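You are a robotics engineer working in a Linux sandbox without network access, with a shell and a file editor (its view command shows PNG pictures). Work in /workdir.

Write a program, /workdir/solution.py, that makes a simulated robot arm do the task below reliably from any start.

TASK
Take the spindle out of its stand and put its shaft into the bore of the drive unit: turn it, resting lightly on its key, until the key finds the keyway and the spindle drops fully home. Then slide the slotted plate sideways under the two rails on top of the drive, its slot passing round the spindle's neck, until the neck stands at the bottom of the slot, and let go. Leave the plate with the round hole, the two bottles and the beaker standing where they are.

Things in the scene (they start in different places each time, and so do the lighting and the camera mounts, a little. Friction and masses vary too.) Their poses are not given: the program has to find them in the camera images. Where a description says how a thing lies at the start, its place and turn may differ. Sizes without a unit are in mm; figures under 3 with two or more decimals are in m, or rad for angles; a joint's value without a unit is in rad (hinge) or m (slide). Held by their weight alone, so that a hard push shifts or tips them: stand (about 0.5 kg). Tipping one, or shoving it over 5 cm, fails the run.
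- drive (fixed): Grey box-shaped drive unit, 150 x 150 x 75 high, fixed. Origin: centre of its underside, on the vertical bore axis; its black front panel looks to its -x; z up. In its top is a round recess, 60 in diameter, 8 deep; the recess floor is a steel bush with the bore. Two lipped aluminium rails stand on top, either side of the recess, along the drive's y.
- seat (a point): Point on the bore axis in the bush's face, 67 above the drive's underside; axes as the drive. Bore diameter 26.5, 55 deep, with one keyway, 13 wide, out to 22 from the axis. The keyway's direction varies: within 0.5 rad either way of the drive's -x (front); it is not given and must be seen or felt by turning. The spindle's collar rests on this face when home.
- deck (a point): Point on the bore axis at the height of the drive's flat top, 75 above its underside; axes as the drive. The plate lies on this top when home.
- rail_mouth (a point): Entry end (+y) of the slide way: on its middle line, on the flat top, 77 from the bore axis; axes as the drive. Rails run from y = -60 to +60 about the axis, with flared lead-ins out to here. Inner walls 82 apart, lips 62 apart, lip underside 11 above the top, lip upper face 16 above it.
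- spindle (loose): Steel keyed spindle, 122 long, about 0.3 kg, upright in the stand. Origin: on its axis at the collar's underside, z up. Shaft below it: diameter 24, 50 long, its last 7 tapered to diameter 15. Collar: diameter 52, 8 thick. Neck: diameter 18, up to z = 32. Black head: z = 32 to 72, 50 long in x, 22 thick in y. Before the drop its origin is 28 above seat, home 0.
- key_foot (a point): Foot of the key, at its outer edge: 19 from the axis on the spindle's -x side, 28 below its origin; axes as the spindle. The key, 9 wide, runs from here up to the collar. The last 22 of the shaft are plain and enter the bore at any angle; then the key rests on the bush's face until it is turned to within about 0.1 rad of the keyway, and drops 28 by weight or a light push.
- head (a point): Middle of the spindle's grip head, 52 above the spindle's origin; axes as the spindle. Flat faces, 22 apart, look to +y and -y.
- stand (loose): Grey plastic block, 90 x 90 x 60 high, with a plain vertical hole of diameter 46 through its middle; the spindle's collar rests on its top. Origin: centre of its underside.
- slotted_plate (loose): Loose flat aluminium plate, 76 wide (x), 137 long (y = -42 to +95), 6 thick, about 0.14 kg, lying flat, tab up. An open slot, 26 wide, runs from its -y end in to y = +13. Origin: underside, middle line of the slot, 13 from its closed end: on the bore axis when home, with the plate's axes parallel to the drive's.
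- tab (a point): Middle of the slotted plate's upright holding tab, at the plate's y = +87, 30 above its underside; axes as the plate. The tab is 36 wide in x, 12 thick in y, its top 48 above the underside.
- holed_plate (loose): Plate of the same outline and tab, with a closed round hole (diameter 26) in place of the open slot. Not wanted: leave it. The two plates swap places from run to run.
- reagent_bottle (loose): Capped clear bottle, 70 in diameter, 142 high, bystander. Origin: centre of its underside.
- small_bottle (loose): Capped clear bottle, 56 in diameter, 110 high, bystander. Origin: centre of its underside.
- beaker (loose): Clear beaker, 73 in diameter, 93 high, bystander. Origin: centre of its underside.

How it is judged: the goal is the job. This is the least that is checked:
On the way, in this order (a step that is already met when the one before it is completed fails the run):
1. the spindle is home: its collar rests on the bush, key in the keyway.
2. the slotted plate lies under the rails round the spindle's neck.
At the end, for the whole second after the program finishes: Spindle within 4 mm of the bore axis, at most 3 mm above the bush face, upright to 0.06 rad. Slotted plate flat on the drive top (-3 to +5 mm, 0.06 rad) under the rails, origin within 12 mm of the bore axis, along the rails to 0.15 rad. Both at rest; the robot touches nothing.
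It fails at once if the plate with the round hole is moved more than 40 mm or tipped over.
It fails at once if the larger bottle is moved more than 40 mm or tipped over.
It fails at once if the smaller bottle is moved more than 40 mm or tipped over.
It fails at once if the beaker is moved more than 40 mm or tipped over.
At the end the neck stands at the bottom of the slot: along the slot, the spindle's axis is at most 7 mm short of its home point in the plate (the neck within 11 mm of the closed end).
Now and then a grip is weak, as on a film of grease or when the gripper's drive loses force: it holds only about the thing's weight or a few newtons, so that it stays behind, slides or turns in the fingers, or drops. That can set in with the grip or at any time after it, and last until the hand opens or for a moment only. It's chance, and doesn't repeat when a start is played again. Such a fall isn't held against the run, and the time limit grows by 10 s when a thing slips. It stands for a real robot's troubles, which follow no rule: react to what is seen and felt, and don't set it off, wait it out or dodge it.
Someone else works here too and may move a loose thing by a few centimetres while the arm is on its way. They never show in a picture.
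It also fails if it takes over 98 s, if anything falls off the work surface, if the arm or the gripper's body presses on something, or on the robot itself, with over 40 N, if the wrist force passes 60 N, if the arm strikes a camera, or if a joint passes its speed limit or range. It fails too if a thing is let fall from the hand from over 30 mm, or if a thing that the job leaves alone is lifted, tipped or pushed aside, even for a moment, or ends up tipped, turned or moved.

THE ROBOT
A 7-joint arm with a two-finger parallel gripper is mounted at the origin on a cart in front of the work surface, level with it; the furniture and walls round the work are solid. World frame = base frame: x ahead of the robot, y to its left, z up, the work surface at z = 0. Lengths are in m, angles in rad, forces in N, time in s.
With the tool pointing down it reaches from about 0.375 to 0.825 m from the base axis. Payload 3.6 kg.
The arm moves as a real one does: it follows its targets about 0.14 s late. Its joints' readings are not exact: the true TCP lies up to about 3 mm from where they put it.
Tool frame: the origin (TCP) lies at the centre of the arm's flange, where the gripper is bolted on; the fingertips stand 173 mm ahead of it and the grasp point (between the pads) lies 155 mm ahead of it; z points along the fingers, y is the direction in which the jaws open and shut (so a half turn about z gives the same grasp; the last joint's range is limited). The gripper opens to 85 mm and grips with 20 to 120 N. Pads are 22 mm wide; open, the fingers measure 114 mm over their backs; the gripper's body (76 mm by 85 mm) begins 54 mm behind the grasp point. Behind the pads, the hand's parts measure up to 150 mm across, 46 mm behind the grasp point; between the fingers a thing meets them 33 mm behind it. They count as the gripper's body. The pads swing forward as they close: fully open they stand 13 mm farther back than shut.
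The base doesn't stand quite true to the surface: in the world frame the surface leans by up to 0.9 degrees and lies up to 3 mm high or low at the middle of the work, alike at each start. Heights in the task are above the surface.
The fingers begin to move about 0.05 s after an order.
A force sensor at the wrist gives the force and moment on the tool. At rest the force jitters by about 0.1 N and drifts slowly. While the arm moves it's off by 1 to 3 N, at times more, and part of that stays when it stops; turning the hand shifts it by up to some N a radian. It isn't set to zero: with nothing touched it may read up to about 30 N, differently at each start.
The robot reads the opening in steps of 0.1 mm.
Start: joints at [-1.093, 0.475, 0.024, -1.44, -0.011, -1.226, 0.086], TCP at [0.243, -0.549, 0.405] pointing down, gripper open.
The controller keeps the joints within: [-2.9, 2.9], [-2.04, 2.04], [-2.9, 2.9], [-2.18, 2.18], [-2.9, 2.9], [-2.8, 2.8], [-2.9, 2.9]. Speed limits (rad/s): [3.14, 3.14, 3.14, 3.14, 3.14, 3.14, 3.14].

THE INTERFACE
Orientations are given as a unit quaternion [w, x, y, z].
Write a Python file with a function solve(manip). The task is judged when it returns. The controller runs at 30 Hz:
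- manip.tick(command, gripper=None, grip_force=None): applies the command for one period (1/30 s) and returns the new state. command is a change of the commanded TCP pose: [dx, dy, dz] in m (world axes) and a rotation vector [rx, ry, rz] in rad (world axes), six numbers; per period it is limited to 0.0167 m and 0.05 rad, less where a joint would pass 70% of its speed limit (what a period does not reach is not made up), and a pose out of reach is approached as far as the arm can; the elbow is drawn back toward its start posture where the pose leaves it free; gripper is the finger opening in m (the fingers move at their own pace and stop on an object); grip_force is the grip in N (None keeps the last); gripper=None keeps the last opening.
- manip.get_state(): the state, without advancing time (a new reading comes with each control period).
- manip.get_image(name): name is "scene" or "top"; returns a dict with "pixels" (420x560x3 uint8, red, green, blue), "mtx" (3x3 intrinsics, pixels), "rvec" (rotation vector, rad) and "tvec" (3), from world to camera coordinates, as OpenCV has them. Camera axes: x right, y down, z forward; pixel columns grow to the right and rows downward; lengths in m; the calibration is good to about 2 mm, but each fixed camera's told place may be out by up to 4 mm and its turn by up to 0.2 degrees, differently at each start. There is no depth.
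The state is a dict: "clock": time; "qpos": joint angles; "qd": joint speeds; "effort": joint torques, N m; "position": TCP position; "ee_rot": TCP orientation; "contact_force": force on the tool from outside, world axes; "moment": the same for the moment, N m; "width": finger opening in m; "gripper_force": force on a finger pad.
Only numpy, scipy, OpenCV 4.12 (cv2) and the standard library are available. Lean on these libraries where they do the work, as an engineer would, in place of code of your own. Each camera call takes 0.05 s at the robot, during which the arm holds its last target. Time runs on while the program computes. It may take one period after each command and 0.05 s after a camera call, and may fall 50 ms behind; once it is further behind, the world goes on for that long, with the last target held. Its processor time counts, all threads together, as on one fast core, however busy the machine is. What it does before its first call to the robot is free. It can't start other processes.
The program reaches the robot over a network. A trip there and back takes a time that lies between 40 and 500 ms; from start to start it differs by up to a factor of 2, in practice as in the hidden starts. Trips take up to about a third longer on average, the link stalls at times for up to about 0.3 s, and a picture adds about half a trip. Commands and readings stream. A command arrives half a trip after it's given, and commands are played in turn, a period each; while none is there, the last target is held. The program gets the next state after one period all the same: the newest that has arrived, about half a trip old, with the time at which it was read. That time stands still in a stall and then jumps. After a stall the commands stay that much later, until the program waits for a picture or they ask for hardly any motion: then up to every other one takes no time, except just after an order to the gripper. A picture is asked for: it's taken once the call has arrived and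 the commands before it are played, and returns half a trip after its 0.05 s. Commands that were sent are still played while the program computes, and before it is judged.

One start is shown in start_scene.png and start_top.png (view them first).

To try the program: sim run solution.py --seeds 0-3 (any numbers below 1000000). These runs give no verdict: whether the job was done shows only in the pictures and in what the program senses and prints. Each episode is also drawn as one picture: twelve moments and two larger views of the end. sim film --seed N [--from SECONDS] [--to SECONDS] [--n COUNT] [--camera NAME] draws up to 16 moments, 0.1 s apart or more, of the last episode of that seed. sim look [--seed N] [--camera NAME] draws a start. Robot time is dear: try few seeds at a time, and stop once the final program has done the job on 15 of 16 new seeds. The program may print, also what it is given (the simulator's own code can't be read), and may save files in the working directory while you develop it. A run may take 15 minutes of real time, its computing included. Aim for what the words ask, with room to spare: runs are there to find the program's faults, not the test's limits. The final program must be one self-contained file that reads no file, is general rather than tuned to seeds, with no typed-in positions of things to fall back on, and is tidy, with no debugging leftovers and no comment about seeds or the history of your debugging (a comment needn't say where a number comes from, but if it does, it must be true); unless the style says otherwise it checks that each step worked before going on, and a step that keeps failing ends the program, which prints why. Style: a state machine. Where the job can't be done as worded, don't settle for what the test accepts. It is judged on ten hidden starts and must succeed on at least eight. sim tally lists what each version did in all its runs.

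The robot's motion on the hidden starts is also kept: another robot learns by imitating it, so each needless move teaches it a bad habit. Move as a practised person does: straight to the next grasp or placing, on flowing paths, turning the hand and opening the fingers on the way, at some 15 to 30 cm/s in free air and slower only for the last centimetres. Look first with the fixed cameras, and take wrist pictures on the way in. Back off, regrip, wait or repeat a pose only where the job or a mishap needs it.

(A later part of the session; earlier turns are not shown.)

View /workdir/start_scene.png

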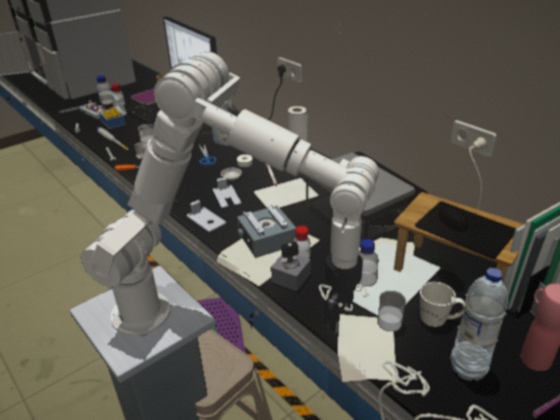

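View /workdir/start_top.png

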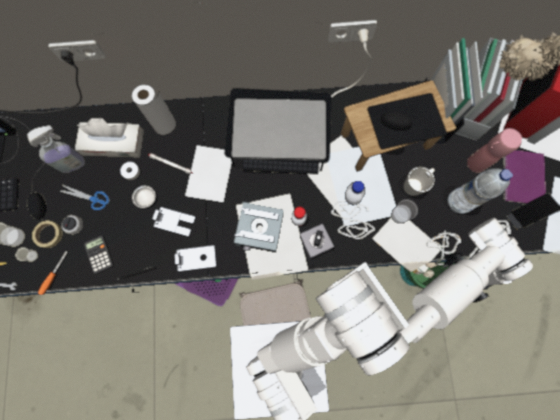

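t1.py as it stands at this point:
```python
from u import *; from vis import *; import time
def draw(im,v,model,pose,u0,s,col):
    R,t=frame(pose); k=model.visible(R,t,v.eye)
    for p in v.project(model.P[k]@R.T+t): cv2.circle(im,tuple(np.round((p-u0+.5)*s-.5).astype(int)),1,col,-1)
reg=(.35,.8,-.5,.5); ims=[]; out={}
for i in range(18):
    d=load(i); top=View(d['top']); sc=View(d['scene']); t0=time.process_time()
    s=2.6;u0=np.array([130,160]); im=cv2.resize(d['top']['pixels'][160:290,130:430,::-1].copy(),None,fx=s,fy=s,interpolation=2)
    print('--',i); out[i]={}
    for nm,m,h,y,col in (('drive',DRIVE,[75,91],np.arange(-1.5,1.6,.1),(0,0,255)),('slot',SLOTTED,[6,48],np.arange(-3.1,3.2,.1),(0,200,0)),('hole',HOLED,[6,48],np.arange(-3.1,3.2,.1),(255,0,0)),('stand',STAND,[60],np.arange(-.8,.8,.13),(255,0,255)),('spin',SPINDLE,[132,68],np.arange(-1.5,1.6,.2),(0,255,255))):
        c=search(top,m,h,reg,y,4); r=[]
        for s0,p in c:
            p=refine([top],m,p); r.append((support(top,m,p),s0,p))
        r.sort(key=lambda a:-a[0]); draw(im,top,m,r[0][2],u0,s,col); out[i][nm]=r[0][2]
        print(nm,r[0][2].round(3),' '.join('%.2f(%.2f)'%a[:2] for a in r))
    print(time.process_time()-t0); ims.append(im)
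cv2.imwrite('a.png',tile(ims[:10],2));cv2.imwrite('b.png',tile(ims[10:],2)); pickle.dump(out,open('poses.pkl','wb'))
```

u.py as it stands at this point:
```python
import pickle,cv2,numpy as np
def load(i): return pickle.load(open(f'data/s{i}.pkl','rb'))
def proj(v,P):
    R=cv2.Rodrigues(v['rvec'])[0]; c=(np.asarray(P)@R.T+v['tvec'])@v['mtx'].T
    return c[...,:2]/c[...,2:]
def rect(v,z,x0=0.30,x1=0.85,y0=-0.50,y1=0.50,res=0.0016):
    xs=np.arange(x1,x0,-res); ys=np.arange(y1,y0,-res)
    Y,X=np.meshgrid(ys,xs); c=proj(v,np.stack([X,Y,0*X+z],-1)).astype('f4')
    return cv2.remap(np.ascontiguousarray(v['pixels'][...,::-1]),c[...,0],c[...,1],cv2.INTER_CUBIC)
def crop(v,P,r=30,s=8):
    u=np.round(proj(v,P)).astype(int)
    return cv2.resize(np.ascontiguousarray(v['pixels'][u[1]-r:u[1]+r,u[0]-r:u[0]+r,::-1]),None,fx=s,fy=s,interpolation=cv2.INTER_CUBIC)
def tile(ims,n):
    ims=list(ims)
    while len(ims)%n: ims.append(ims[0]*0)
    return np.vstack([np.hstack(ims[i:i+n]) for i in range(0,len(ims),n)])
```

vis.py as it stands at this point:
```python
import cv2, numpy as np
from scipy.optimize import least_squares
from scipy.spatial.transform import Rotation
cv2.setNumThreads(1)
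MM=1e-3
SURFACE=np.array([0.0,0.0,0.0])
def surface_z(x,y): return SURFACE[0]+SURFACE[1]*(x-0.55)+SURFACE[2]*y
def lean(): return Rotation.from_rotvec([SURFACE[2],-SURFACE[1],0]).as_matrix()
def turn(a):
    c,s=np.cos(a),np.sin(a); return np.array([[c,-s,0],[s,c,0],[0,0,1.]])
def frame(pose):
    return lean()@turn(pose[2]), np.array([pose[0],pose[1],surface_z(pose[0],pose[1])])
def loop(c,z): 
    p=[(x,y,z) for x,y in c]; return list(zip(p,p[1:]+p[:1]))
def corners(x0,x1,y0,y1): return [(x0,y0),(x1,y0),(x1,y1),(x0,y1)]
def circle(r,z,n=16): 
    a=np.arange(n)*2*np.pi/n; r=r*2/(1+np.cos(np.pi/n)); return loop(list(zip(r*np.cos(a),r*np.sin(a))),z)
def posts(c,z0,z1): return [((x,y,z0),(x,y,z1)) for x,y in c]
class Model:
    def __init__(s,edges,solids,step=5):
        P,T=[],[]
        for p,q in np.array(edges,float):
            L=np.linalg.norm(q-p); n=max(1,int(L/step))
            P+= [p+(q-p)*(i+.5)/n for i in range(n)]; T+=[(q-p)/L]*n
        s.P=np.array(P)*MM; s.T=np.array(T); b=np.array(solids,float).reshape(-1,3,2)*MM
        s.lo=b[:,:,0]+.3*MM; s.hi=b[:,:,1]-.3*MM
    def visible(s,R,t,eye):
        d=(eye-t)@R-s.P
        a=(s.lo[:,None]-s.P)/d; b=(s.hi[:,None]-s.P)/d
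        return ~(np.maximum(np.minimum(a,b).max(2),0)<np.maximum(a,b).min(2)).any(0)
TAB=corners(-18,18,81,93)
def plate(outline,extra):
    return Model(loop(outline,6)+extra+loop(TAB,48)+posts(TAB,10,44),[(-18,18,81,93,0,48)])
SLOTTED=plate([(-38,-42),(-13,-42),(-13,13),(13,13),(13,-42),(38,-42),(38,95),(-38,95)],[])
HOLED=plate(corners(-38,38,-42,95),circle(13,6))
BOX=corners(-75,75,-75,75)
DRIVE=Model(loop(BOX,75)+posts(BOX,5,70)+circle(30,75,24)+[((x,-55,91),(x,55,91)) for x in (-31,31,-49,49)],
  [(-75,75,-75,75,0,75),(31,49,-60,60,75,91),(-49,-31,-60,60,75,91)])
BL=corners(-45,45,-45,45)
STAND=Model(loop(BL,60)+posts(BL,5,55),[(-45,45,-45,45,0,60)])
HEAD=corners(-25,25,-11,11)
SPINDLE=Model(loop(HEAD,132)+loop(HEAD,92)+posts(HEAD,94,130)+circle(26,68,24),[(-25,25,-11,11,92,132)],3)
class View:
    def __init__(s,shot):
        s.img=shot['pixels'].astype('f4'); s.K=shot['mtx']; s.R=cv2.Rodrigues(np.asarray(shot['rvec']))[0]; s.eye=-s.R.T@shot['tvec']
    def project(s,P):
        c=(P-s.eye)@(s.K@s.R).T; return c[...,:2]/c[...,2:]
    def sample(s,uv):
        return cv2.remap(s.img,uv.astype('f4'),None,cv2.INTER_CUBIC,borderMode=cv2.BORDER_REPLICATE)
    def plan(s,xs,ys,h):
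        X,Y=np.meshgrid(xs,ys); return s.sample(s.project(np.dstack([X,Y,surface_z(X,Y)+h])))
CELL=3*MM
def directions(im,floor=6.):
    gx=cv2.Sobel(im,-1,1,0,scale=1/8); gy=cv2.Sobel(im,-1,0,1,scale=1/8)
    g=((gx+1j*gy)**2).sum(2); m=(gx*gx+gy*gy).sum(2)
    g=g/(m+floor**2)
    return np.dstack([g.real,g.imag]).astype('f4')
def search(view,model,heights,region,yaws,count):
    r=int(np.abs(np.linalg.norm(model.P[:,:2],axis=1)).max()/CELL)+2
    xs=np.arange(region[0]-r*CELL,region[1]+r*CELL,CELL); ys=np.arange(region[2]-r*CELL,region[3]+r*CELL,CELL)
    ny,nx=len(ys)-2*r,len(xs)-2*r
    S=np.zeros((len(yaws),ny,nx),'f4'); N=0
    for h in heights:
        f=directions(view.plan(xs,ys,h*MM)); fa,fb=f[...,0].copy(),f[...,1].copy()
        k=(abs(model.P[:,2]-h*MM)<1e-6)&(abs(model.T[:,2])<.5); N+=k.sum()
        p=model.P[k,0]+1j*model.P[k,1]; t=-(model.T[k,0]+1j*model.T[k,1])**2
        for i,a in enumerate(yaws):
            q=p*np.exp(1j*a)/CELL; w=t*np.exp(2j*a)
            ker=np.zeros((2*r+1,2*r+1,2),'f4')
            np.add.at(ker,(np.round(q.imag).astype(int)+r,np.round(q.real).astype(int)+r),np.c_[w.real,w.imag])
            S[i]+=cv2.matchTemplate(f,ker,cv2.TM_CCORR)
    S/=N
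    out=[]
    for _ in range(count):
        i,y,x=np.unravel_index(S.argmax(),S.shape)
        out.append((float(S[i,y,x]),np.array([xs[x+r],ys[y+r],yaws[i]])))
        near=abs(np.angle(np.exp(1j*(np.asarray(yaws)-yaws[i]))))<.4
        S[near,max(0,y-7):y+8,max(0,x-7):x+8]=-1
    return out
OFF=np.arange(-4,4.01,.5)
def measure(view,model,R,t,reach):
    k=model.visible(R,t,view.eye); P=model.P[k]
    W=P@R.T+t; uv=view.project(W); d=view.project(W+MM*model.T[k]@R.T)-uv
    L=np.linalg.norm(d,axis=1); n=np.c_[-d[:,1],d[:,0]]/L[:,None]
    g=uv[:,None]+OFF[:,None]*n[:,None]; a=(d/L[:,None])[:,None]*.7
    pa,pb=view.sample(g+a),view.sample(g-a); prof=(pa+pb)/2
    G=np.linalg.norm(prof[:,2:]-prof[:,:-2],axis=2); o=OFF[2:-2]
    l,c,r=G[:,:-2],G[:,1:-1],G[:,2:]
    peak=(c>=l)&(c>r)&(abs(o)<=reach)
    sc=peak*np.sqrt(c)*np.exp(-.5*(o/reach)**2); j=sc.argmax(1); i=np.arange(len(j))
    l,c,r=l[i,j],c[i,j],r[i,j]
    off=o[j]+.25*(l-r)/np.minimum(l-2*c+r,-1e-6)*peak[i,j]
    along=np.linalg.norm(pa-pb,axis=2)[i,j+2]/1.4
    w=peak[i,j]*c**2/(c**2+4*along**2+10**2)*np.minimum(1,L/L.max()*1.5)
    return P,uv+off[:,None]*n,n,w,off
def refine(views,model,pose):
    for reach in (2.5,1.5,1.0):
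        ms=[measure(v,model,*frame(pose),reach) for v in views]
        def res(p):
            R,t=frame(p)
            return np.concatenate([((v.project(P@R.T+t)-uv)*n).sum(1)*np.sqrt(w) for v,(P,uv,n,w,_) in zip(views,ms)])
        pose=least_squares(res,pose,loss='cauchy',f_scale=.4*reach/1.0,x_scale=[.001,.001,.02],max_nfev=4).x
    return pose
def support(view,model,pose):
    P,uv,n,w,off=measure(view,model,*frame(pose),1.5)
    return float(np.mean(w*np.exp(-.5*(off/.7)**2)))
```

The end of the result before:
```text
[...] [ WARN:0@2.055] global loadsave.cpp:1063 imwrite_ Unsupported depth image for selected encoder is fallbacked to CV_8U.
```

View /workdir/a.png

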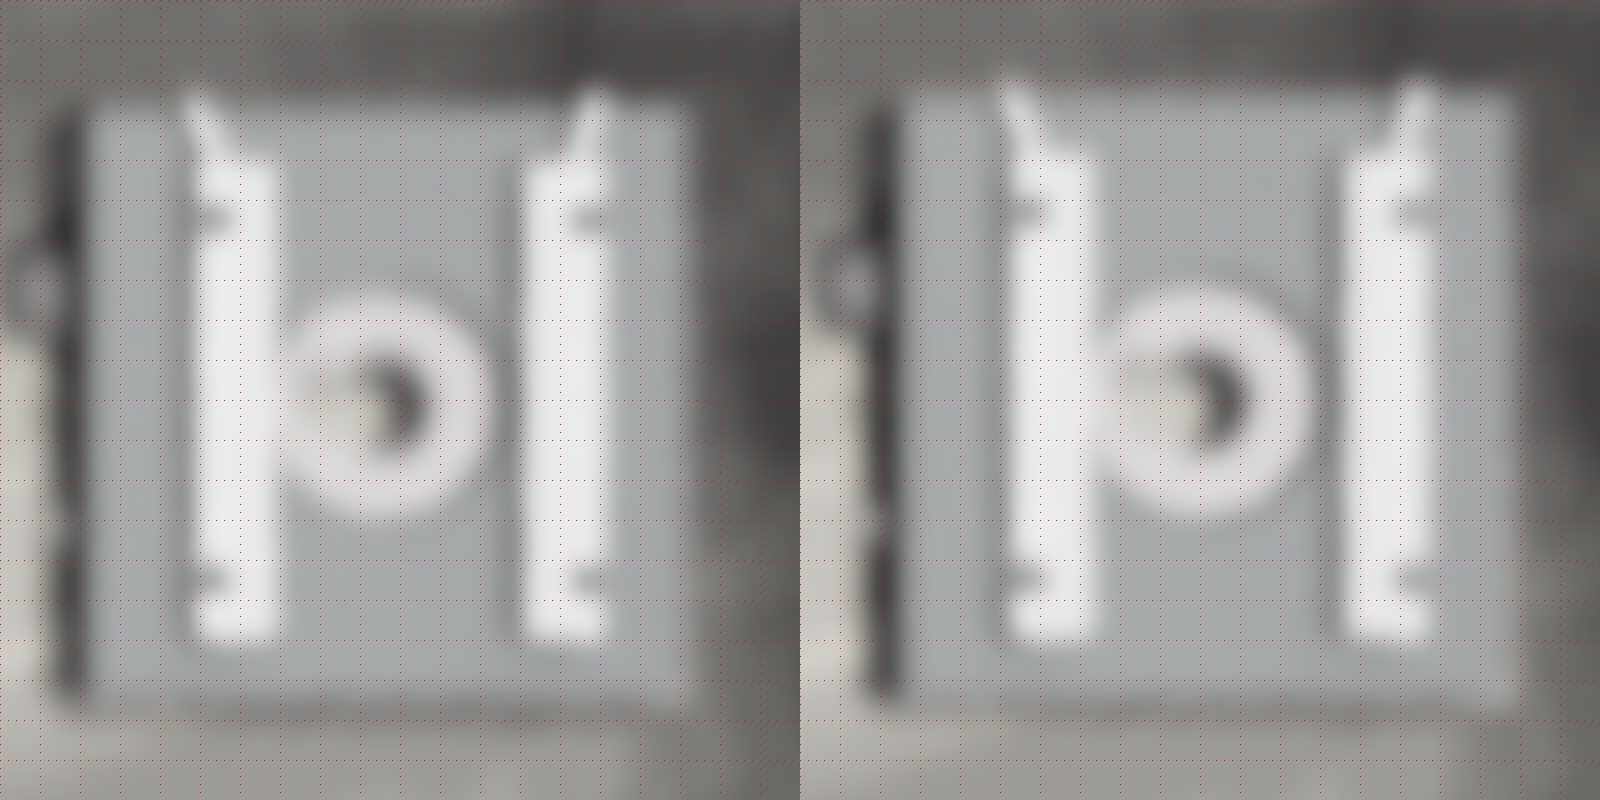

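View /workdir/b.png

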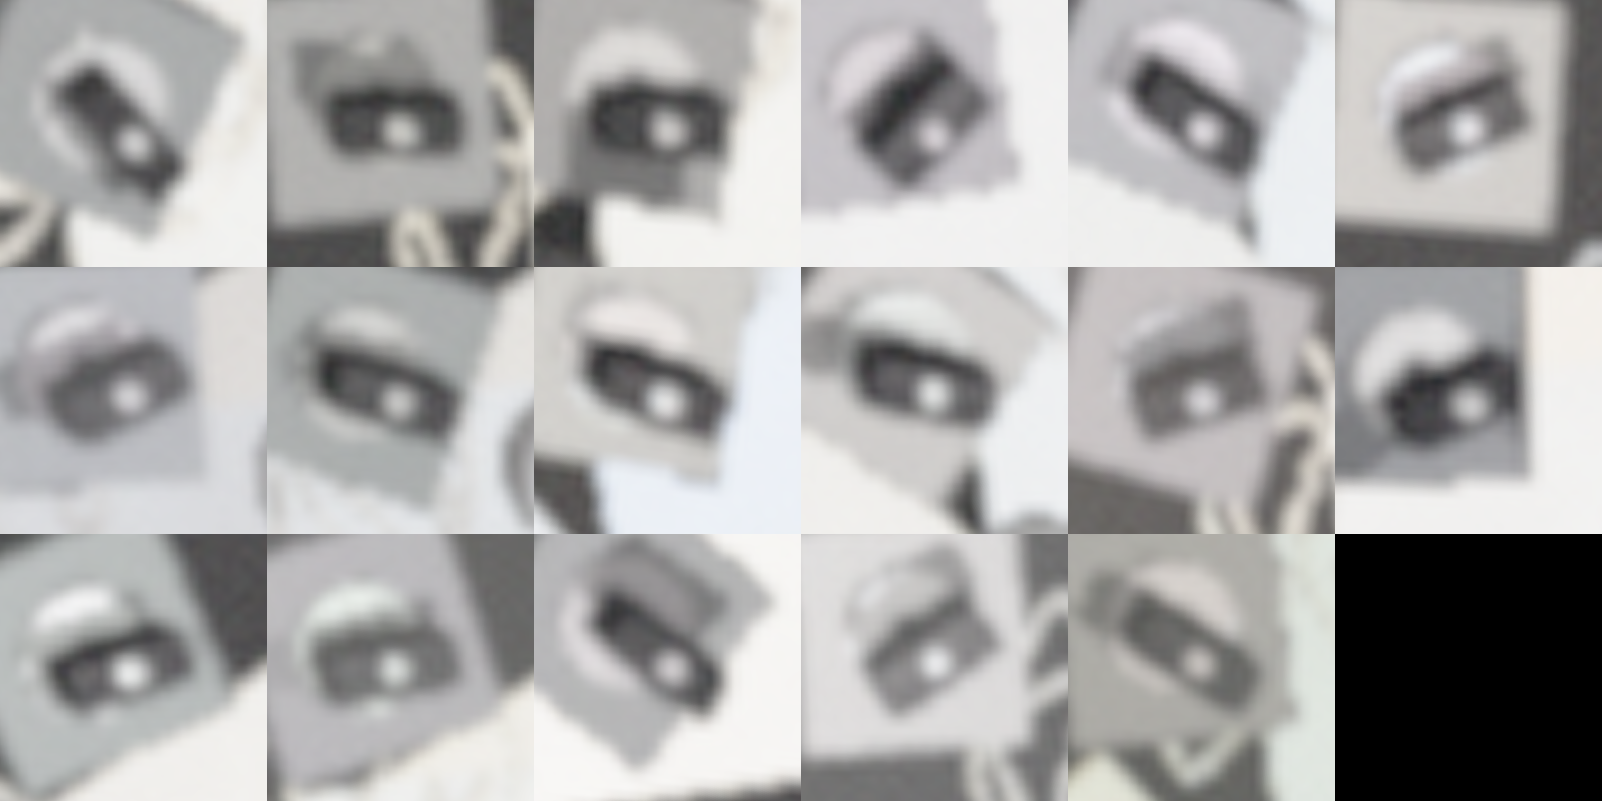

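```bash
cd /workdir; python3 - <<'E'
import re
s=open('vis.py').read()
s=s.replace("(-31,31,-49,49)","(-31,31,-51,51)").replace("(31,49,","(31,51,").replace("(-49,-31,","(-51,-31,").replace("+circle(30,75,24)","+circle(30,75,24)+[((a*33,b*60,91),(a*49,b*60,91)) for a,b in ((1,-1),(-1,-1))]")
a=s.index("def directions"); b=s.index("OFF=")
s=s[:a]+'''BINS=16
def responses(im,floor=3.):
    gx=cv2.Sobel(im,-1,1,0,scale=1/8); gy=cv2.Sobel(im,-1,0,1,scale=1/8)
    one=np.ones((1,3),'f4')
    xx,yy,xy=(cv2.transform(a,one) for a in (gx*gx,gy*gy,gx*gy))
    m=(xx+yy+floor**2)/100; c=(yy-xx)/m; s=-2*xy/m
    a=(np.arange(BINS)*2*np.pi/BINS).astype('f4')[:,None,None]
    return (np.cos(a)*c+np.sin(a)*s).astype('i2')
def search(view,model,heights,region,yaws,count):
    r=int(np.abs(np.linalg.norm(model.P[:,:2],axis=1)).max()/CELL)+2
    xs=np.arange(region[0]-r*CELL,region[1]+r*CELL,CELL); ys=np.arange(region[2]-r*CELL,region[3]+r*CELL,CELL)
    ny,nx=len(ys)-2*r,len(xs)-2*r
    S=np.zeros((len(yaws),ny,nx),'i2'); N=0
    for h in heights:
        f=responses(view.plan(xs,ys,h*MM))
        f=np.lib.stride_tricks.sliding_window_view(f,(ny,nx),(1,2))
        k=(abs(model.P[:,2]-h*MM)<1e-6)&(abs(model.T[:,2])<.5)
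        p=(model.P[k,0]+1j*model.P[k,1])[::2]; t=np.arctan2(model.T[k,1],model.T[k,0])[::2]; N+=len(p)
        for i,a in enumerate(yaws):
            q=np.round(p*np.exp(1j*a)/CELL); b=np.round((t+a)*BINS/np.pi).astype(int)%BINS
            S[i]+=f[b,q.imag.astype(int)+r,q.real.astype(int)+r].sum(0,dtype='i2')
    out=[]
    for _ in range(count):
        i,y,x=np.unravel_index(S.argmax(),S.shape)
        out.append((float(S[i,y,x])/N/100,np.array([xs[x+r],ys[y+r],yaws[i]])))
        near=abs(np.angle(np.exp(1j*(np.asarray(yaws)-yaws[i]))))<.4
        S[near,max(0,y-7):y+8,max(0,x-7):x+8]=-1
    return out
'''+s[b:]
open('vis.py','w').write(s)
E
sed -i "s/,('spin',SPINDLE.*255)))/)/" t1.py; OMP_NUM_THREADS=1 python3 t1.py | grep -A6 -E "^-- (0|8|5|16|14)$"
cat > t3.py <<'E'
from u import *; from vis import *
tcp=np.array([0.2449,-0.5471,0.4030]); A=[]
for i in range(18):
    v=View(load(i)['scene']); w=tcp-v.eye; w[2]=0; w/=np.linalg.norm(w); l=np.array([w[1],-w[0],0])
    a=np.arange(-100,100,.25)*MM; b=np.arange(200,-100,-.25)*MM
    A.append(v.sample(v.project(tcp+a[None,:,None]*l+b[:,None,None]*[0,0,1]))[...,::-1])
m=np.mean(A,0)
for im in (m,A[0],A[1]):
  for k in range(0,1200,40): im[k,::8]=(0,0,255)
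  for k in range(0,800,40): im[::8,k]=(0,0,255)
  im[800]=(0,255,0); im[:,400]=(0,255,0)
cv2.imwrite('a.png',np.clip(np.hstack([m,A[0]]),0,255).astype('u1'))
E
python3 t3.py
```

View /workdir/a.png

```text
-- 0
drive [ 0.473  0.052 -0.286] 0.62(0.84) 0.37(0.43) 0.36(0.44) 0.32(0.49)
slot [ 0.459  0.271 -0.056] 0.66(0.83) 0.51(0.71) 0.41(0.60) 0.36(0.50)
hole [ 0.577  0.284 -0.119] 0.61(0.88) 0.60(0.72) 0.43(0.65) 0.30(0.51)
stand [ 0.493 -0.313 -0.437] 0.57(0.79) 0.35(0.57) 0.33(0.56) 0.31(0.60)
0.25299365599999996
-- 1
--
-- 5
drive [ 0.574 -0.03  -0.128] 0.69(0.83) 0.39(0.52) 0.32(0.44) 0.28(0.45)
slot [0.459 0.256 2.817] 0.65(0.80) 0.49(0.55) 0.45(0.46) 0.35(0.48)
hole [0.459 0.256 2.814] 0.58(0.66) 0.54(0.63) 0.49(0.55) 0.39(0.59)
stand [ 0.388 -0.197 -0.075] 0.60(0.97) 0.44(0.61) 0.39(0.54) 0.32(0.57)
0.23634218399999996
-- 6
--
-- 8
drive [0.491 0.046 0.17 ] 0.70(0.84) 0.46(0.45) 0.42(0.48) 0.41(0.48)
slot [ 0.428  0.244 -0.343] 0.52(0.71) 0.47(0.52) 0.41(0.57) 0.32(0.55)
hole [ 0.428  0.244 -0.341] 0.63(0.85) 0.46(0.66) 0.39(0.54) 0.33(0.58)
stand [ 0.494 -0.358 -0.198] 0.58(0.85) 0.38(0.64) 0.38(0.61) 0.34(0.57)
0.24440741999999993
-- 9
--
-- 14
drive [0.508 0.086 0.217] 0.69(0.82) 0.47(0.47) 0.42(0.47) 0.40(0.41)
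slot [0.63  0.311 1.19 ] 0.60(0.76) 0.57(0.69) 0.45(0.60) 0.41(0.47)
hole [ 0.433  0.279 -0.054] 0.69(0.87) 0.58(0.74) 0.50(0.66) 0.45(0.56)
stand [ 0.538 -0.392 -0.653] 0.61(0.76) 0.60(0.57) 0.36(0.56) 0.35(0.56)
0.2352187830000001
-- 15
--
-- 16
drive [ 0.528 -0.056 -0.091] 0.70(0.83) 0.45(0.42) 0.44(0.42) 0.40(0.43)
slot [ 0.521  0.227 -2.113] 0.64(0.76) 0.57(0.73) 0.44(0.47) 0.43(0.57)
hole [ 0.487  0.397 -0.008] 0.68(0.90) 0.58(0.66) 0.48(0.66) 0.39(0.55)
stand [ 0.518 -0.086 -0.087] 0.50(0.59) 0.50(0.76) 0.42(0.57) 0.32(0.56)
0.23959651099999935
-- 17
```

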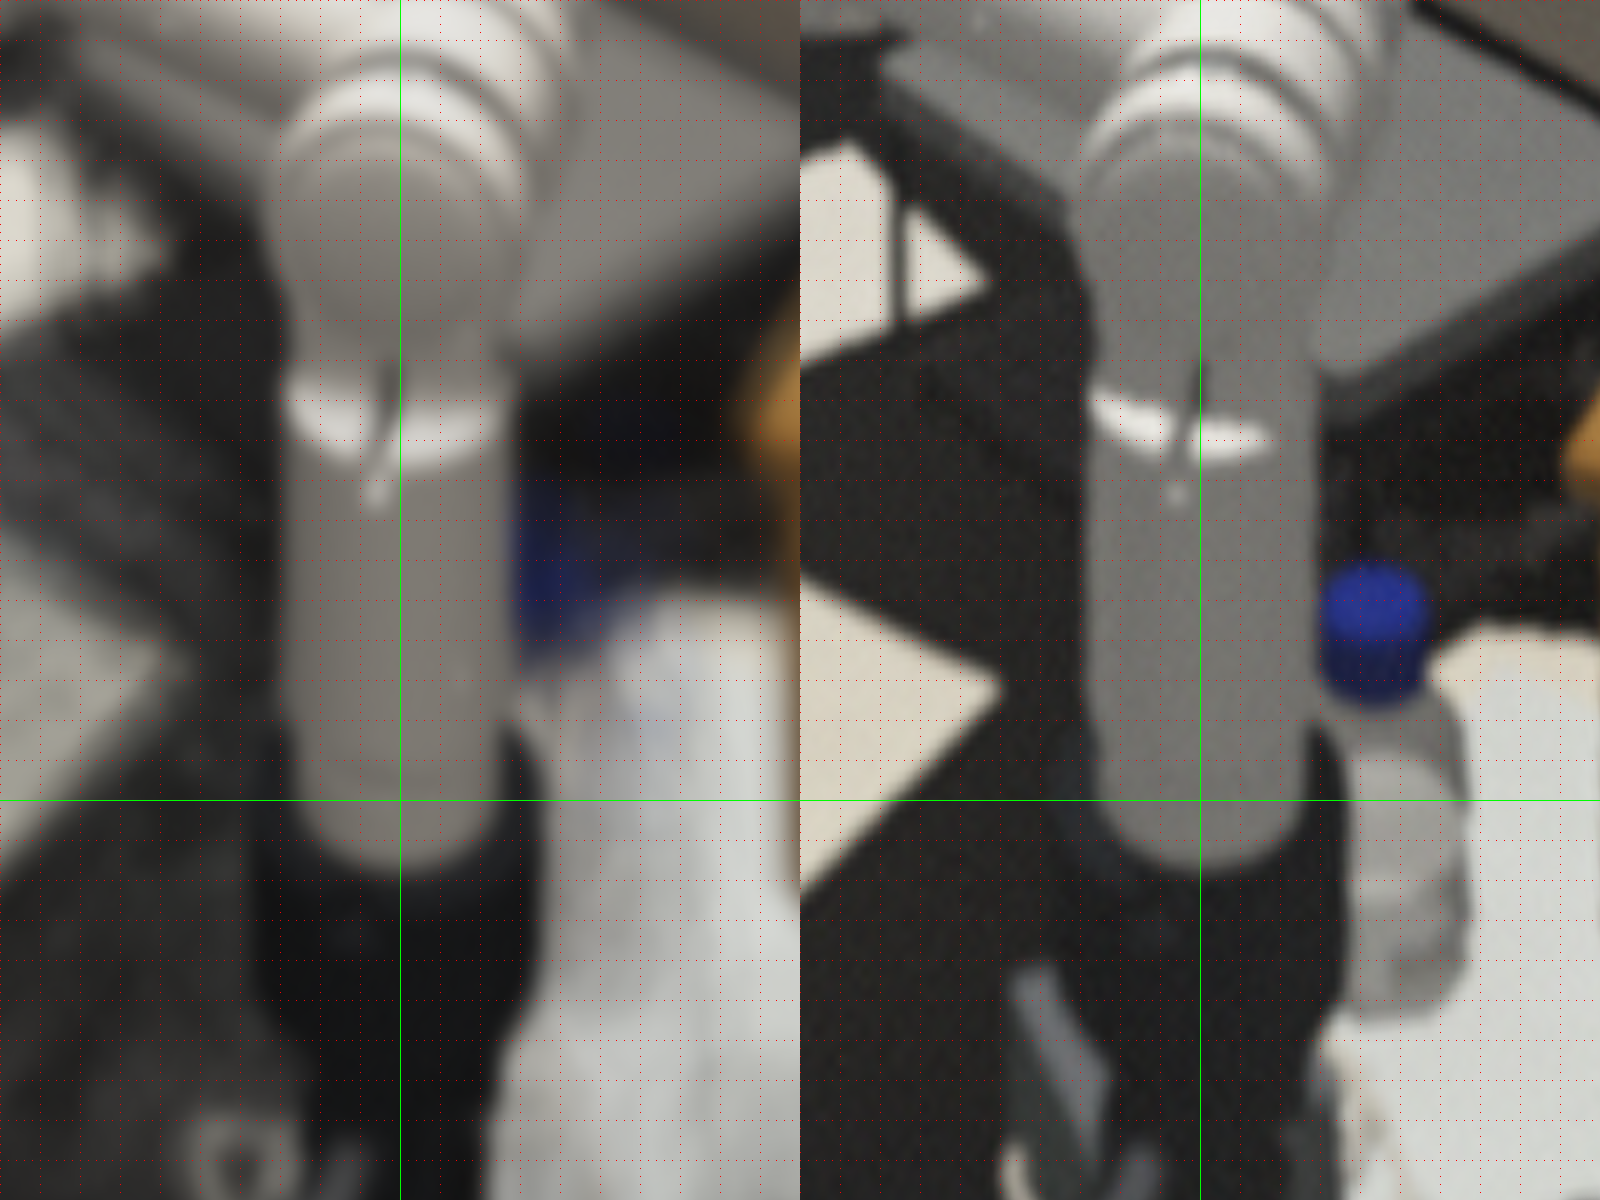

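```bash
cd /workdir; cat >> vis.py <<'E'
def flange_model(view,tcp):
    b=np.arctan2(*(view.eye-tcp)[1::-1])
    at=lambda r,a,z:(r*np.cos(b+a),r*np.sin(b+a),z)
    arc=[at(26,a,0) for a in np.linspace(-1.4,1.4,21)]
    return Model(list(zip(arc,arc[1:]))+[(at(r,a,z0),at(r,a,z1)) for a in (-1.55,1.55) for r,z0,z1 in ((26,2,14),(29,30,80))],[],4)
def aim(view,model,R,t,reaches=(3,2,1.2)):
    for reach in reaches:
        P,uv,n,w,off=measure(view,model,R,t,reach)
        d=least_squares(lambda d:(n@d-off)*np.sqrt(w),[0,0],loss='cauchy',f_scale=.4*reach).x/view.K[0,0]
        view.R=Rotation.from_rotvec([-d[1],d[0],0]).as_matrix()@view.R
def near(p,r): return (p[0]-r,p[0]+r,p[1]-r,p[1]+r)
E
cat > t4.py <<'E'
from u import *; from vis import *; import vis,sys
out=pickle.load(open('poses.pkl','rb'))
tcp=np.array([0.2449,-0.5471,0.4030]); ref={}; O=[]; D=[]
def shift(v,key,box):
    im=v.plan(np.arange(box[0],box[1],.001),np.arange(box[2],box[3],.001),0).mean(2)
    ref.setdefault(key,im); r=cv2.matchTemplate(im,ref[key][25:-25,25:-25],cv2.TM_CCOEFF_NORMED); p=cv2.minMaxLoc(r)[3]
    return (p[0]-25,p[1]-25)
for i in range(18):
    d=load(i); top=View(d['top']); sc=View(d['scene'])
    box=(0.66,0.86,0.12,0.42); a=shift(sc,'s0',box); a2=shift(top,'t0',box)
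    aim(sc,flange_model(sc,tcp),np.eye(3),tcp)
    b=shift(sc,'s1',box)
    row=[]
    for nm,m,h in (('drive',DRIVE,[75,91]),('hole',HOLED,[6,48]),('slot',SLOTTED,[6,48])):
        pt=out[i][nm]; ps=refine([sc],m,search(sc,m,h,near(pt,.02),[pt[2]],1)[0][1]); row+=list((ps-pt)*1000)
        if nm=='drive': dd=(ps-pt)*1000; sup=support(sc,m,ps)
    print(i,a,b,a2,np.round(row,1),round(sup,2), out[i]['drive'].round(2)); O.append([*a,*b,*a2,*(a2+dd[:2])]); D.append(row)
print(np.std(O,0).round(1)); print(np.median(D,0).round(1))
D=np.array(D); print(np.median(D[:,3:6]-D[:,:3],0),np.median(D[:,6:]-D[:,:3],0))
E
python3 t4.py
```

```text
0 (0, 0) (0, 0) (0, 0) [-6.5 -2.3 -5.6 -7.2 -5.8 18.4 -8.5 -5.2  2.5] 0.64 [ 0.47  0.05 -0.29]
1 (0, 1) (1, 4) (-7, 5) [ -0.7  -7.2  10.1  -4.4  -9.7 -34.   -3.7 -10.7 -12.2] 0.66 [0.44 0.09 0.27]
2 (-3, 6) (5, 3) (0, 2) [ -3.6  -1.3  -2.6  -4.6  -7.7   6.4  -4.3  -6.2 -37.2] 0.69 [ 0.59 -0.03 -0.25]
3 (-6, -5) (-3, -4) (-5, -2) [ -5.3  -0.9   8.1  -6.7 -10.2   3.4  -6.9 -10.2   2.4] 0.64 [ 0.49 -0.05  0.05]
4 (-11, -2) (-2, -2) (-9, -1) [ -0.7  -6.2   1.8  -3.4  -9.    1.   -2.   -6.8 -10.3] 0.67 [ 0.49  0.07 -0.26]
5 (-3, 0) (-3, -1) (-2, 1) [ -5.5  -3.8   6.   -8.2  -8.9  -3.5  -8.2 -10.3 -14.7] 0.65 [ 0.57 -0.03 -0.13]
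6 (0, 2) (-6, -5) (-3, 0) [ -7.6  -3.8   0.7 -11.6 -13.7   4.2  -9.   -6.5   2.5] 0.65 [ 0.55 -0.04 -0.07]
7 (-4, -3) (4, 1) (-2, 2) [-4.2 -6.1 -0.2 -4.3 -7.2 -2.9 -4.7 -9.4 15.5] 0.66 [ 0.58  0.05 -0.16]
8 (3, -1) (-4, -5) (-5, -1) [ -5.3  -6.7  10.   -7.4 -11.9   3.5  -7.3 -12.5   6. ] 0.64 [0.49 0.05 0.17]
9 (3, 9) (4, 0) (3, 2) [-7.9 -6.5  4.5 -9.3 -9.3 25.6 -7.  -8.1 65.8] 0.61 [0.53 0.03 0.17]
10 (5, 5) (-2, -5) (-3, 2) [ -3.8  -5.2  -7.5  -7.5 -14.3   2.4  -8.8 -13.8  14.1] 0.6 [ 0.54 -0.13 -0.21]
11 (-9, -4) (6, 3) (-8, 1) [ 3.8 -2.9 -6.4  1.3 -2.3 11.7  2.1 -1.9 12.5] 0.6 [ 0.51  0.05 -0.28]
12 (-3, -7) (1, 0) (-2, 2) [ -4.3  -8.2   0.7  -5.8 -12.7  13.2  -6.  -12.6  10.3] 0.61 [ 0.53  0.13 -0.19]
13 (-1, -1) (2, -3) (-1, 1) [ -4.7  -5.9   1.7  -5.8 -11.4  13.7  -7.2 -13.9   9. ] 0.69 [ 0.5   0.05 -0.14]
14 (-1, 7) (-1, -3) (-6, 7) [ -2.  -11.6   8.1  -2.2 -15.6   3.   -2.7 -12.8  15. ] 0.56 [0.51 0.09 0.22]
15 (3, -2) (4, 5) (-5, 4) [ -1.3  -4.1  -4.7  -1.4  -5.1  15.2  -1.9  -4.3 -37. ] 0.66 [ 0.54  0.03 -0.27]
16 (2, 1) (0, -1) (-6, -3) [-1.6  0.9 -4.4 -2.9 -5.9  4.1 -1.8 -4.8 -6.2] 0.64 [ 0.53 -0.06 -0.09]
17 (-6, 1) (-4, -4) (-8, 1) [ -1.   -6.1   1.5  -5.1 -15.8   8.1  -5.  -15.8   8.9] 0.66 [ 0.47 -0.1  -0.08]
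[4.2 4.1 3.4 3.1 3.2 2.4 2.  2.2]
[-4.  -5.6  1.1 -5.4 -9.5  4.1 -5.5 -9.8  4.3]
[-1.43274179 -4.8111798   7.59323978] [-1.6679969  -3.93084366  4.30712879]
```

```bash
cd /workdir; cat >> vis.py <<'E'
def shade(view,uv): return np.log(np.maximum(view.sample(uv).mean(-1),0)+15)
def head_dot(view,xy,height,reach):
    xs=xy[0]+np.arange(-reach-.02,reach+.02,MM); ys=xy[1]+np.arange(-reach-.02,reach+.02,MM)
    X,Y=np.meshgrid(xs,ys); P=np.dstack([X,Y,surface_z(X,Y)+height]); uv=view.project(P)
    a=np.arange(8)*np.pi/4
    ring=np.max([shade(view,uv+2.6*np.array([np.cos(b),np.sin(b)])) for b in a],0)
    s=cv2.GaussianBlur(shade(view,uv),(0,0),1.5); c=(s-ring)[20:-20,20:-20]
    j,i=np.unravel_index(c.argmax(),c.shape)
    k=s[j+17:j+24,i+17:i+24]; dj,di=np.unravel_index(k.argmax(),k.shape)
    return np.array([xs[i+17+di],ys[j+17+dj]]),float(c[j,i])
def head_yaw(view,xy,height,yaws):
    sc=[]
    for a in yaws:
        R,t=frame([*xy,a]); P=np.array([(x,y,height/MM+z) for x,y in HEAD for z in (0,-40)])*MM
        h=cv2.convexHull(view.project(P@R.T+t).astype('f4'))[:,0]; d=np.roll(h,-1,0)-h; L=np.linalg.norm(d,axis=1)
        n=(np.c_[d[:,1],-d[:,0]]/L[:,None])[:,None]; g=h[:,None]+d[:,None]*np.linspace(.1,.9,9)[:,None]
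        sc.append((shade(view,g+n)-shade(view,g-n)).mean(1)@L/L.sum())
    return yaws[np.argmax(sc)],max(sc)
E
cat > t5.py <<'E'
from u import *; from vis import *; import time
ims=[]
for i in range(18):
    d=load(i); top=View(d['top']); t0=time.process_time()
    c=search(top,STAND,[60],(.35,.8,-.5,.5),np.arange(-.8,.8,.13),5); r=[]
    for s0,p in c:
        xy,con=head_dot(top,p[:2],.132,.01); r.append((s0+con,s0,con,xy,p))
    r.sort(key=lambda a:-a[0]); xy=r[0][3]; p=refine([top],STAND,r[0][4]); yaw,s=head_yaw(top,xy,.132,np.arange(-1.57,1.57,.03))
    print(i,[(round(a[1],2),round(a[2],2)) for a in r[:3]],((xy-p[:2])*1e3).round(1),round(yaw,2),round(p[2],2),round(s,2),time.process_time()-t0)
    u0=np.round(top.project(np.array([*xy,.1]))).astype(int)-18; im=cv2.resize(d['top']['pixels'][u0[1]:u0[1]+36,u0[0]:u0[0]+36,::-1].copy(),None,fx=8,fy=8,interpolation=2)
    R,t=frame([*xy,yaw]); P=np.array([(x,y,132) for x,y in HEAD])*MM
    cv2.polylines(im,[((top.project(P@R.T+t)-u0+.5)*8).astype('i4')],1,(0,255,255)); ims.append(im)
cv2.imwrite('a.png',tile(ims,6))
E
python3 t5.py
```

View /workdir/a.png

```text
0 [(0.79, 0.49), (0.6, 0.0), (0.57, 0.02)] [ 0.4 -3.3] -0.79 -0.44 0.62 0.04187009099999994
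1 [(0.75, 0.36), (0.59, 0.01), (0.57, 0.01)] [-0.5  0.7] 0.05 0.1 0.56 0.030593209000000066
2 [(0.77, 0.81), (0.61, 0.01), (0.58, 0.01)] [0.2 0.2] -0.1 -0.19 0.61 0.03183957999999998
3 [(0.8, 0.25), (0.65, 0.0), (0.56, 0.02)] [-0.  -1.5] 0.92 0.16 0.64 0.03305316299999994
4 [(0.81, 0.6), (0.62, 0.0), (0.57, 0.01)] [0.2 0.3] -0.64 -0.4 0.68 0.030303618000000032
5 [(0.97, 0.4), (0.61, 0.02), (0.57, -0.0)] [-0.4  1.9] 0.38 -0.07 0.61 0.03182297099999998
6 [(0.84, 0.47), (0.55, 0.01), (0.55, 0.0)] [-2.  1.] 0.38 0.06 0.49 0.0327061919999998
7 [(0.89, 0.52), (0.58, 0.05), (0.6, 0.01)] [-1.3 -0.5] -0.37 -0.35 0.67 0.03151124100000002
8 [(0.85, 0.54), (0.64, 0.01), (0.61, 0.0)] [-1.5 -0.7] -0.4 -0.2 0.72 0.03181800100000021
9 [(0.76, 0.52), (0.61, 0.0), (0.59, 0.01)] [-0.3  2.9] -0.34 -0.58 0.67 0.03090633899999995
10 [(0.79, 0.36), (0.61, 0.02), (0.61, 0.0)] [ 0.4 -0.2] 0.32 -0.31 0.44 0.031825021000000175
11 [(0.87, 0.56), (0.54, 0.09), (0.6, 0.02)] [ 1.1 -1.9] 0.26 0.01 0.6 0.030683479000000125
12 [(0.83, 0.62), (0.59, 0.01), (0.57, 0.01)] [-1.7 -2. ] 0.2 0.4 0.55 0.030720218999999993
13 [(0.79, 0.44), (0.6, 0.01), (0.56, 0.01)] [-2.6 -1.1] 0.11 0.33 0.49 0.030973939999999978
14 [(0.76, 0.56), (0.57, 0.56), (0.56, 0.03)] [ 1.7 -0.3] -0.7 -0.65 0.56 0.03108031000000011
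15 [(0.9, 0.38), (0.61, 0.01), (0.59, 0.01)] [0.5 1.8] 0.59 0.07 0.52 0.02918906499999996
16 [(0.76, 0.44), (0.59, 0.0), (0.57, 0.0)] [-0.2 -0.2] 0.5 -0.2 0.65 0.029687296999999946
17 [(0.74, 0.41), (0.58, 0.0), (0.57, -0.0)] [-0.9  1.4] -0.61 0.11 0.5 0.031418500000000016
```

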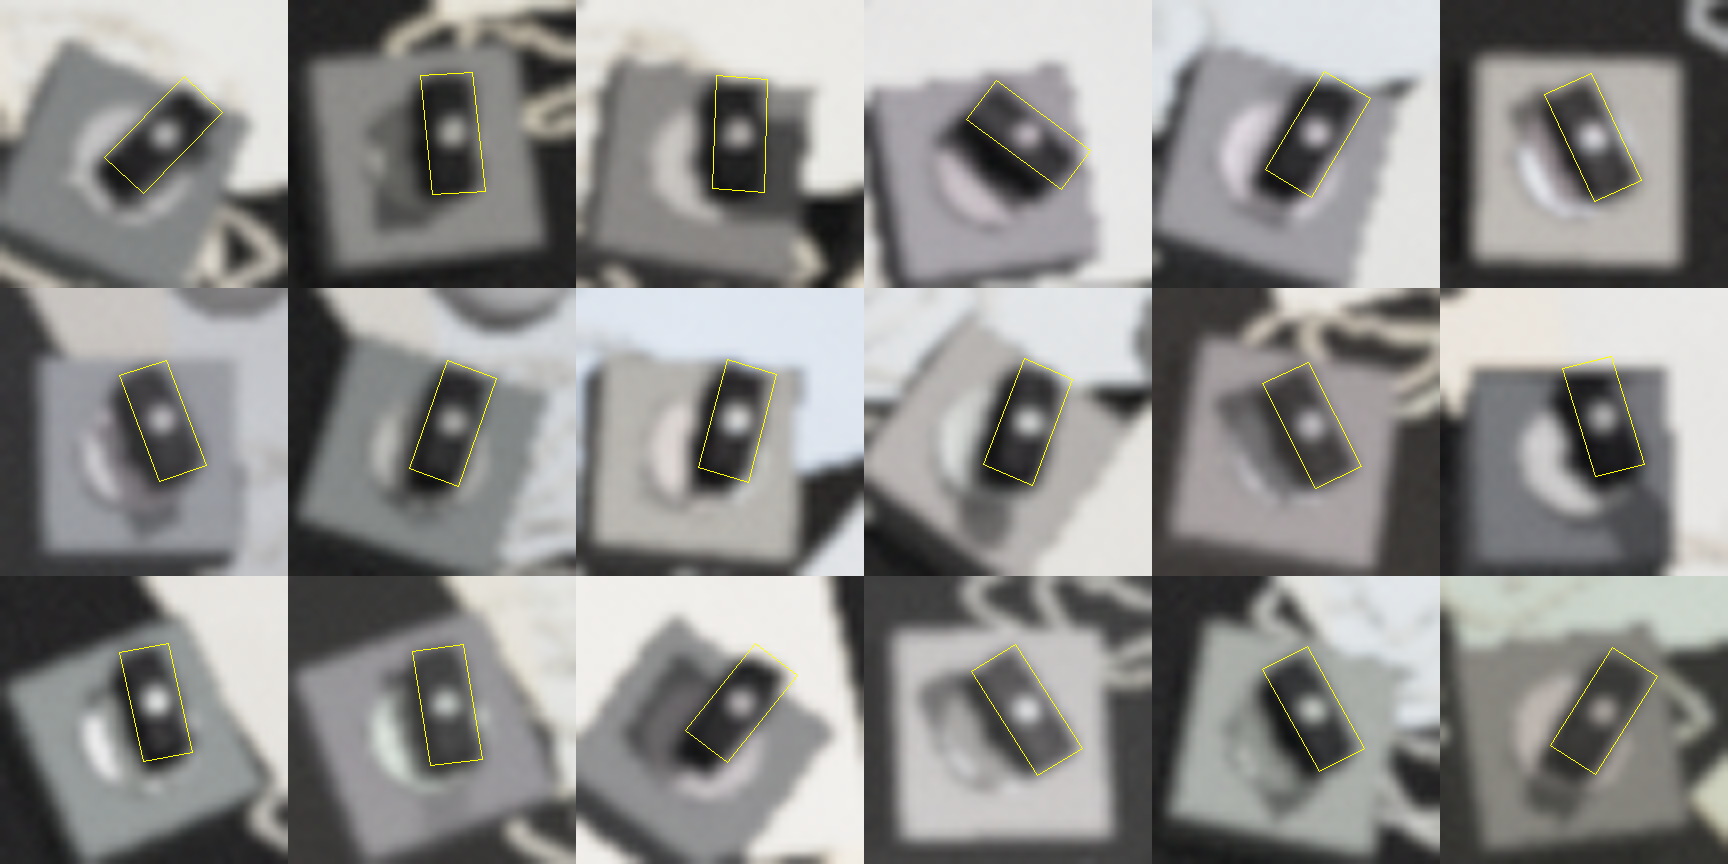

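```bash
cd /workdir; mkdir -p logs; cat > expbody.py <<'E'

import pickle,time
class A:
    def __init__(s,m):
        s.m=m; s.s=m.get_state(); s.log=[]; s.pics=[]; s.tag=''
        s.p=s.s['position']-[0,0,.155]; s.yaw=s.myaw()
    def myaw(s):
        x=Rotation.from_quat(s.s['ee_rot'],scalar_first=True).as_matrix()[:,0]; return np.arctan2(x[1],x[0])
    def step(s,p,yaw,g=None,f=None):
        s.s=s.m.tick([*(p-s.p),0,0,yaw-s.yaw],g,f); s.p=np.array(p); s.yaw=yaw
        s.log.append(dict(s.s,cmd=s.p.copy(),yaw=yaw,tag=s.tag))
    def move(s,p,yaw,g=None,v=.2):
        p0,y0=s.p.copy(),s.yaw; n=int(30*max(np.linalg.norm(p-p0)/v,abs(yaw-y0)/.8,.5))
        for i in range(1,n+1):
            u=.5-.5*np.cos(np.pi*i/n); s.step(p0+u*(p-p0),y0+u*(yaw-y0),g)
    def wait(s,n,g=None,f=None):
        for i in range(n): s.step(s.p,s.yaw,g,f)
    def pic(s,n):
        im=s.m.get_image(n); s.pics.append((n,im,s.m.get_state(),s.tag)); return im
    def probe(s,zmin,v,F):
        f0=s.s['contact_force'].copy()
        while s.p[2]>zmin and np.linalg.norm(s.s['contact_force']-f0)<F: s.step(s.p-[0,0,v/30],s.yaw)
def solve(m):
    a=A(m)
    try: run(a)
    finally:
        f='/workdir/logs/e%d.pkl'%(time.time()*1000); pickle.dump((a.log,a.pics),open(f,'wb')); print(f)
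def run(a):
    SURFACE[:]=(-.004,0,-.008)
    top=View(a.pic('top')); a.pic('scene'); reg=(.35,.8,-.5,.5)
    drive=refine([top],DRIVE,search(top,DRIVE,[75,91],reg,np.arange(-1.5,1.6,.1),1)[0][1])
    st=search(top,STAND,[60],reg,np.arange(-.8,.8,.13),1)[0][1]
    xy,_=head_dot(top,st[:2],.132,.01); yaw,_=head_yaw(top,xy,.132,np.arange(-1.57,1.57,.03)); print(drive,xy,yaw)
    a.tag='hover'; a.move(np.array([*xy,.19]),yaw,.06); a.pic('scene'); a.wait(10); sc=View(a.pic('scene')); a.pic('top')
    tcp=a.s['position']; aim(sc,flange_model(sc,tcp),np.eye(3),tcp)
    xy2,c=head_dot(sc,xy,.132,.012); d2=refine([sc],DRIVE,search(sc,DRIVE,[75,91],near(drive,.02),[drive[2]],1)[0][1]); print(xy2,c,d2)
    if c<.15: return
    xy=xy2; drive[:2]=d2[:2]
    a.tag='down'; a.move(np.array([*xy,.112+surface_z(*xy)]),yaw,v=.1); a.wait(10)
    a.tag='close'; a.wait(30,0,60); print(a.s['width'])
    a.tag='lift'; a.move(a.p+[0,0,.13],yaw,v=.12); a.wait(15); a.pic('scene')
    R,t=frame(drive); q=t+R@[0,-.05,0]
    a.tag='carry'; a.move(np.array([q[0],q[1],.24]),drive[2]); a.wait(10); a.pic('scene'); a.pic('top')
    a.move(np.array([q[0],q[1],.075+.102+.008+q[2]]),drive[2],v=.1); a.wait(15)
    a.tag='deck'; a.probe(.15,.005,8); a.wait(30)
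    a.tag='up'; a.move(a.p+[0,0,.015],drive[2]); a.move(np.array([t[0],t[1],a.p[2]]),drive[2]-.55); a.wait(15); a.pic('scene'); a.pic('top')
    a.tag='bore'; a.probe(.13,.012,8); a.wait(30)
    a.tag='turn'; f0=a.s['moment'][2]
    for i in range(110):
        a.step(a.p,a.yaw+.01)
        if abs(a.s['moment'][2]-f0)>.5: break
    a.wait(15)
E
cat vis.py expbody.py > exp.py; sim run exp.py --seeds 0-1
cat > pl.py <<'E'
import pickle,sys,numpy as np
from scipy.spatial.transform import Rotation
log,pics=pickle.load(open(sys.argv[1],'rb')); st=int(sys.argv[2]); tags=sys.argv[3:]
np.set_printoptions(suppress=True,linewidth=200,floatmode='fixed')
for i,s in enumerate(log):
    if i%st or (tags and s['tag'] not in tags): continue
    R=Rotation.from_quat(s['ee_rot'],scalar_first=True).as_matrix(); g=s['position']+.155*R[:,2]
    f=lambda a,n:' '.join(('%7.'+str(n)+'f')%x for x in a)
    print('%-8s %5.2f'%(s['tag'][:8],s['clock']),'cmd',f(s['cmd']*1e3,1),'e',f((g-s['cmd'])*1e3,1),'yaw %.3f %.3f'%(s['yaw'],np.arctan2(R[1,0],R[0,0])),'F',f(s['contact_force'],1),'M',f(s['moment'],2),'w %.1f %.0f'%(s['width']*1e3,s['gripper_force']))
E
```

```text
seed 0: ran (27.07 s, 0.08 s of it while the program computed)
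  peaks (forces smoothed over 0.04 s; joint_speed as a share of its limit): {'wrist_N': 44.25, 'joint_speed': 0.44}
  printed:
    [ 0.47387253  0.05068567 -0.28590106] [ 0.493 -0.317] -0.7899999999999994
    [ 0.491 -0.314] 0.38141775131225586 [ 0.47149078  0.05509557 -0.29402583]
    0.02187
    /workdir/logs/e1799218060845.pkl
seed 1: ran (25.71 s, 0.09 s of it while the program computed)
  peaks (forces smoothed over 0.04 s; joint_speed as a share of its limit): {'wrist_N': 47.61, 'joint_speed': 0.45}
  printed:
    [0.44001749 0.09449973 0.2675387 ] [ 0.407 -0.261] 0.02000000000000135
    [ 0.415 -0.262] 0.7858843803405762 [0.44653635 0.09306785 0.27286794]
    0.021330000000000002
    /workdir/logs/e1799218058917.pkl
seed 0 drawn, picture: /workdir/pics/film_20_0.png
seed 1 drawn, picture: /workdir/pics/film_20_1.png
2 run
```

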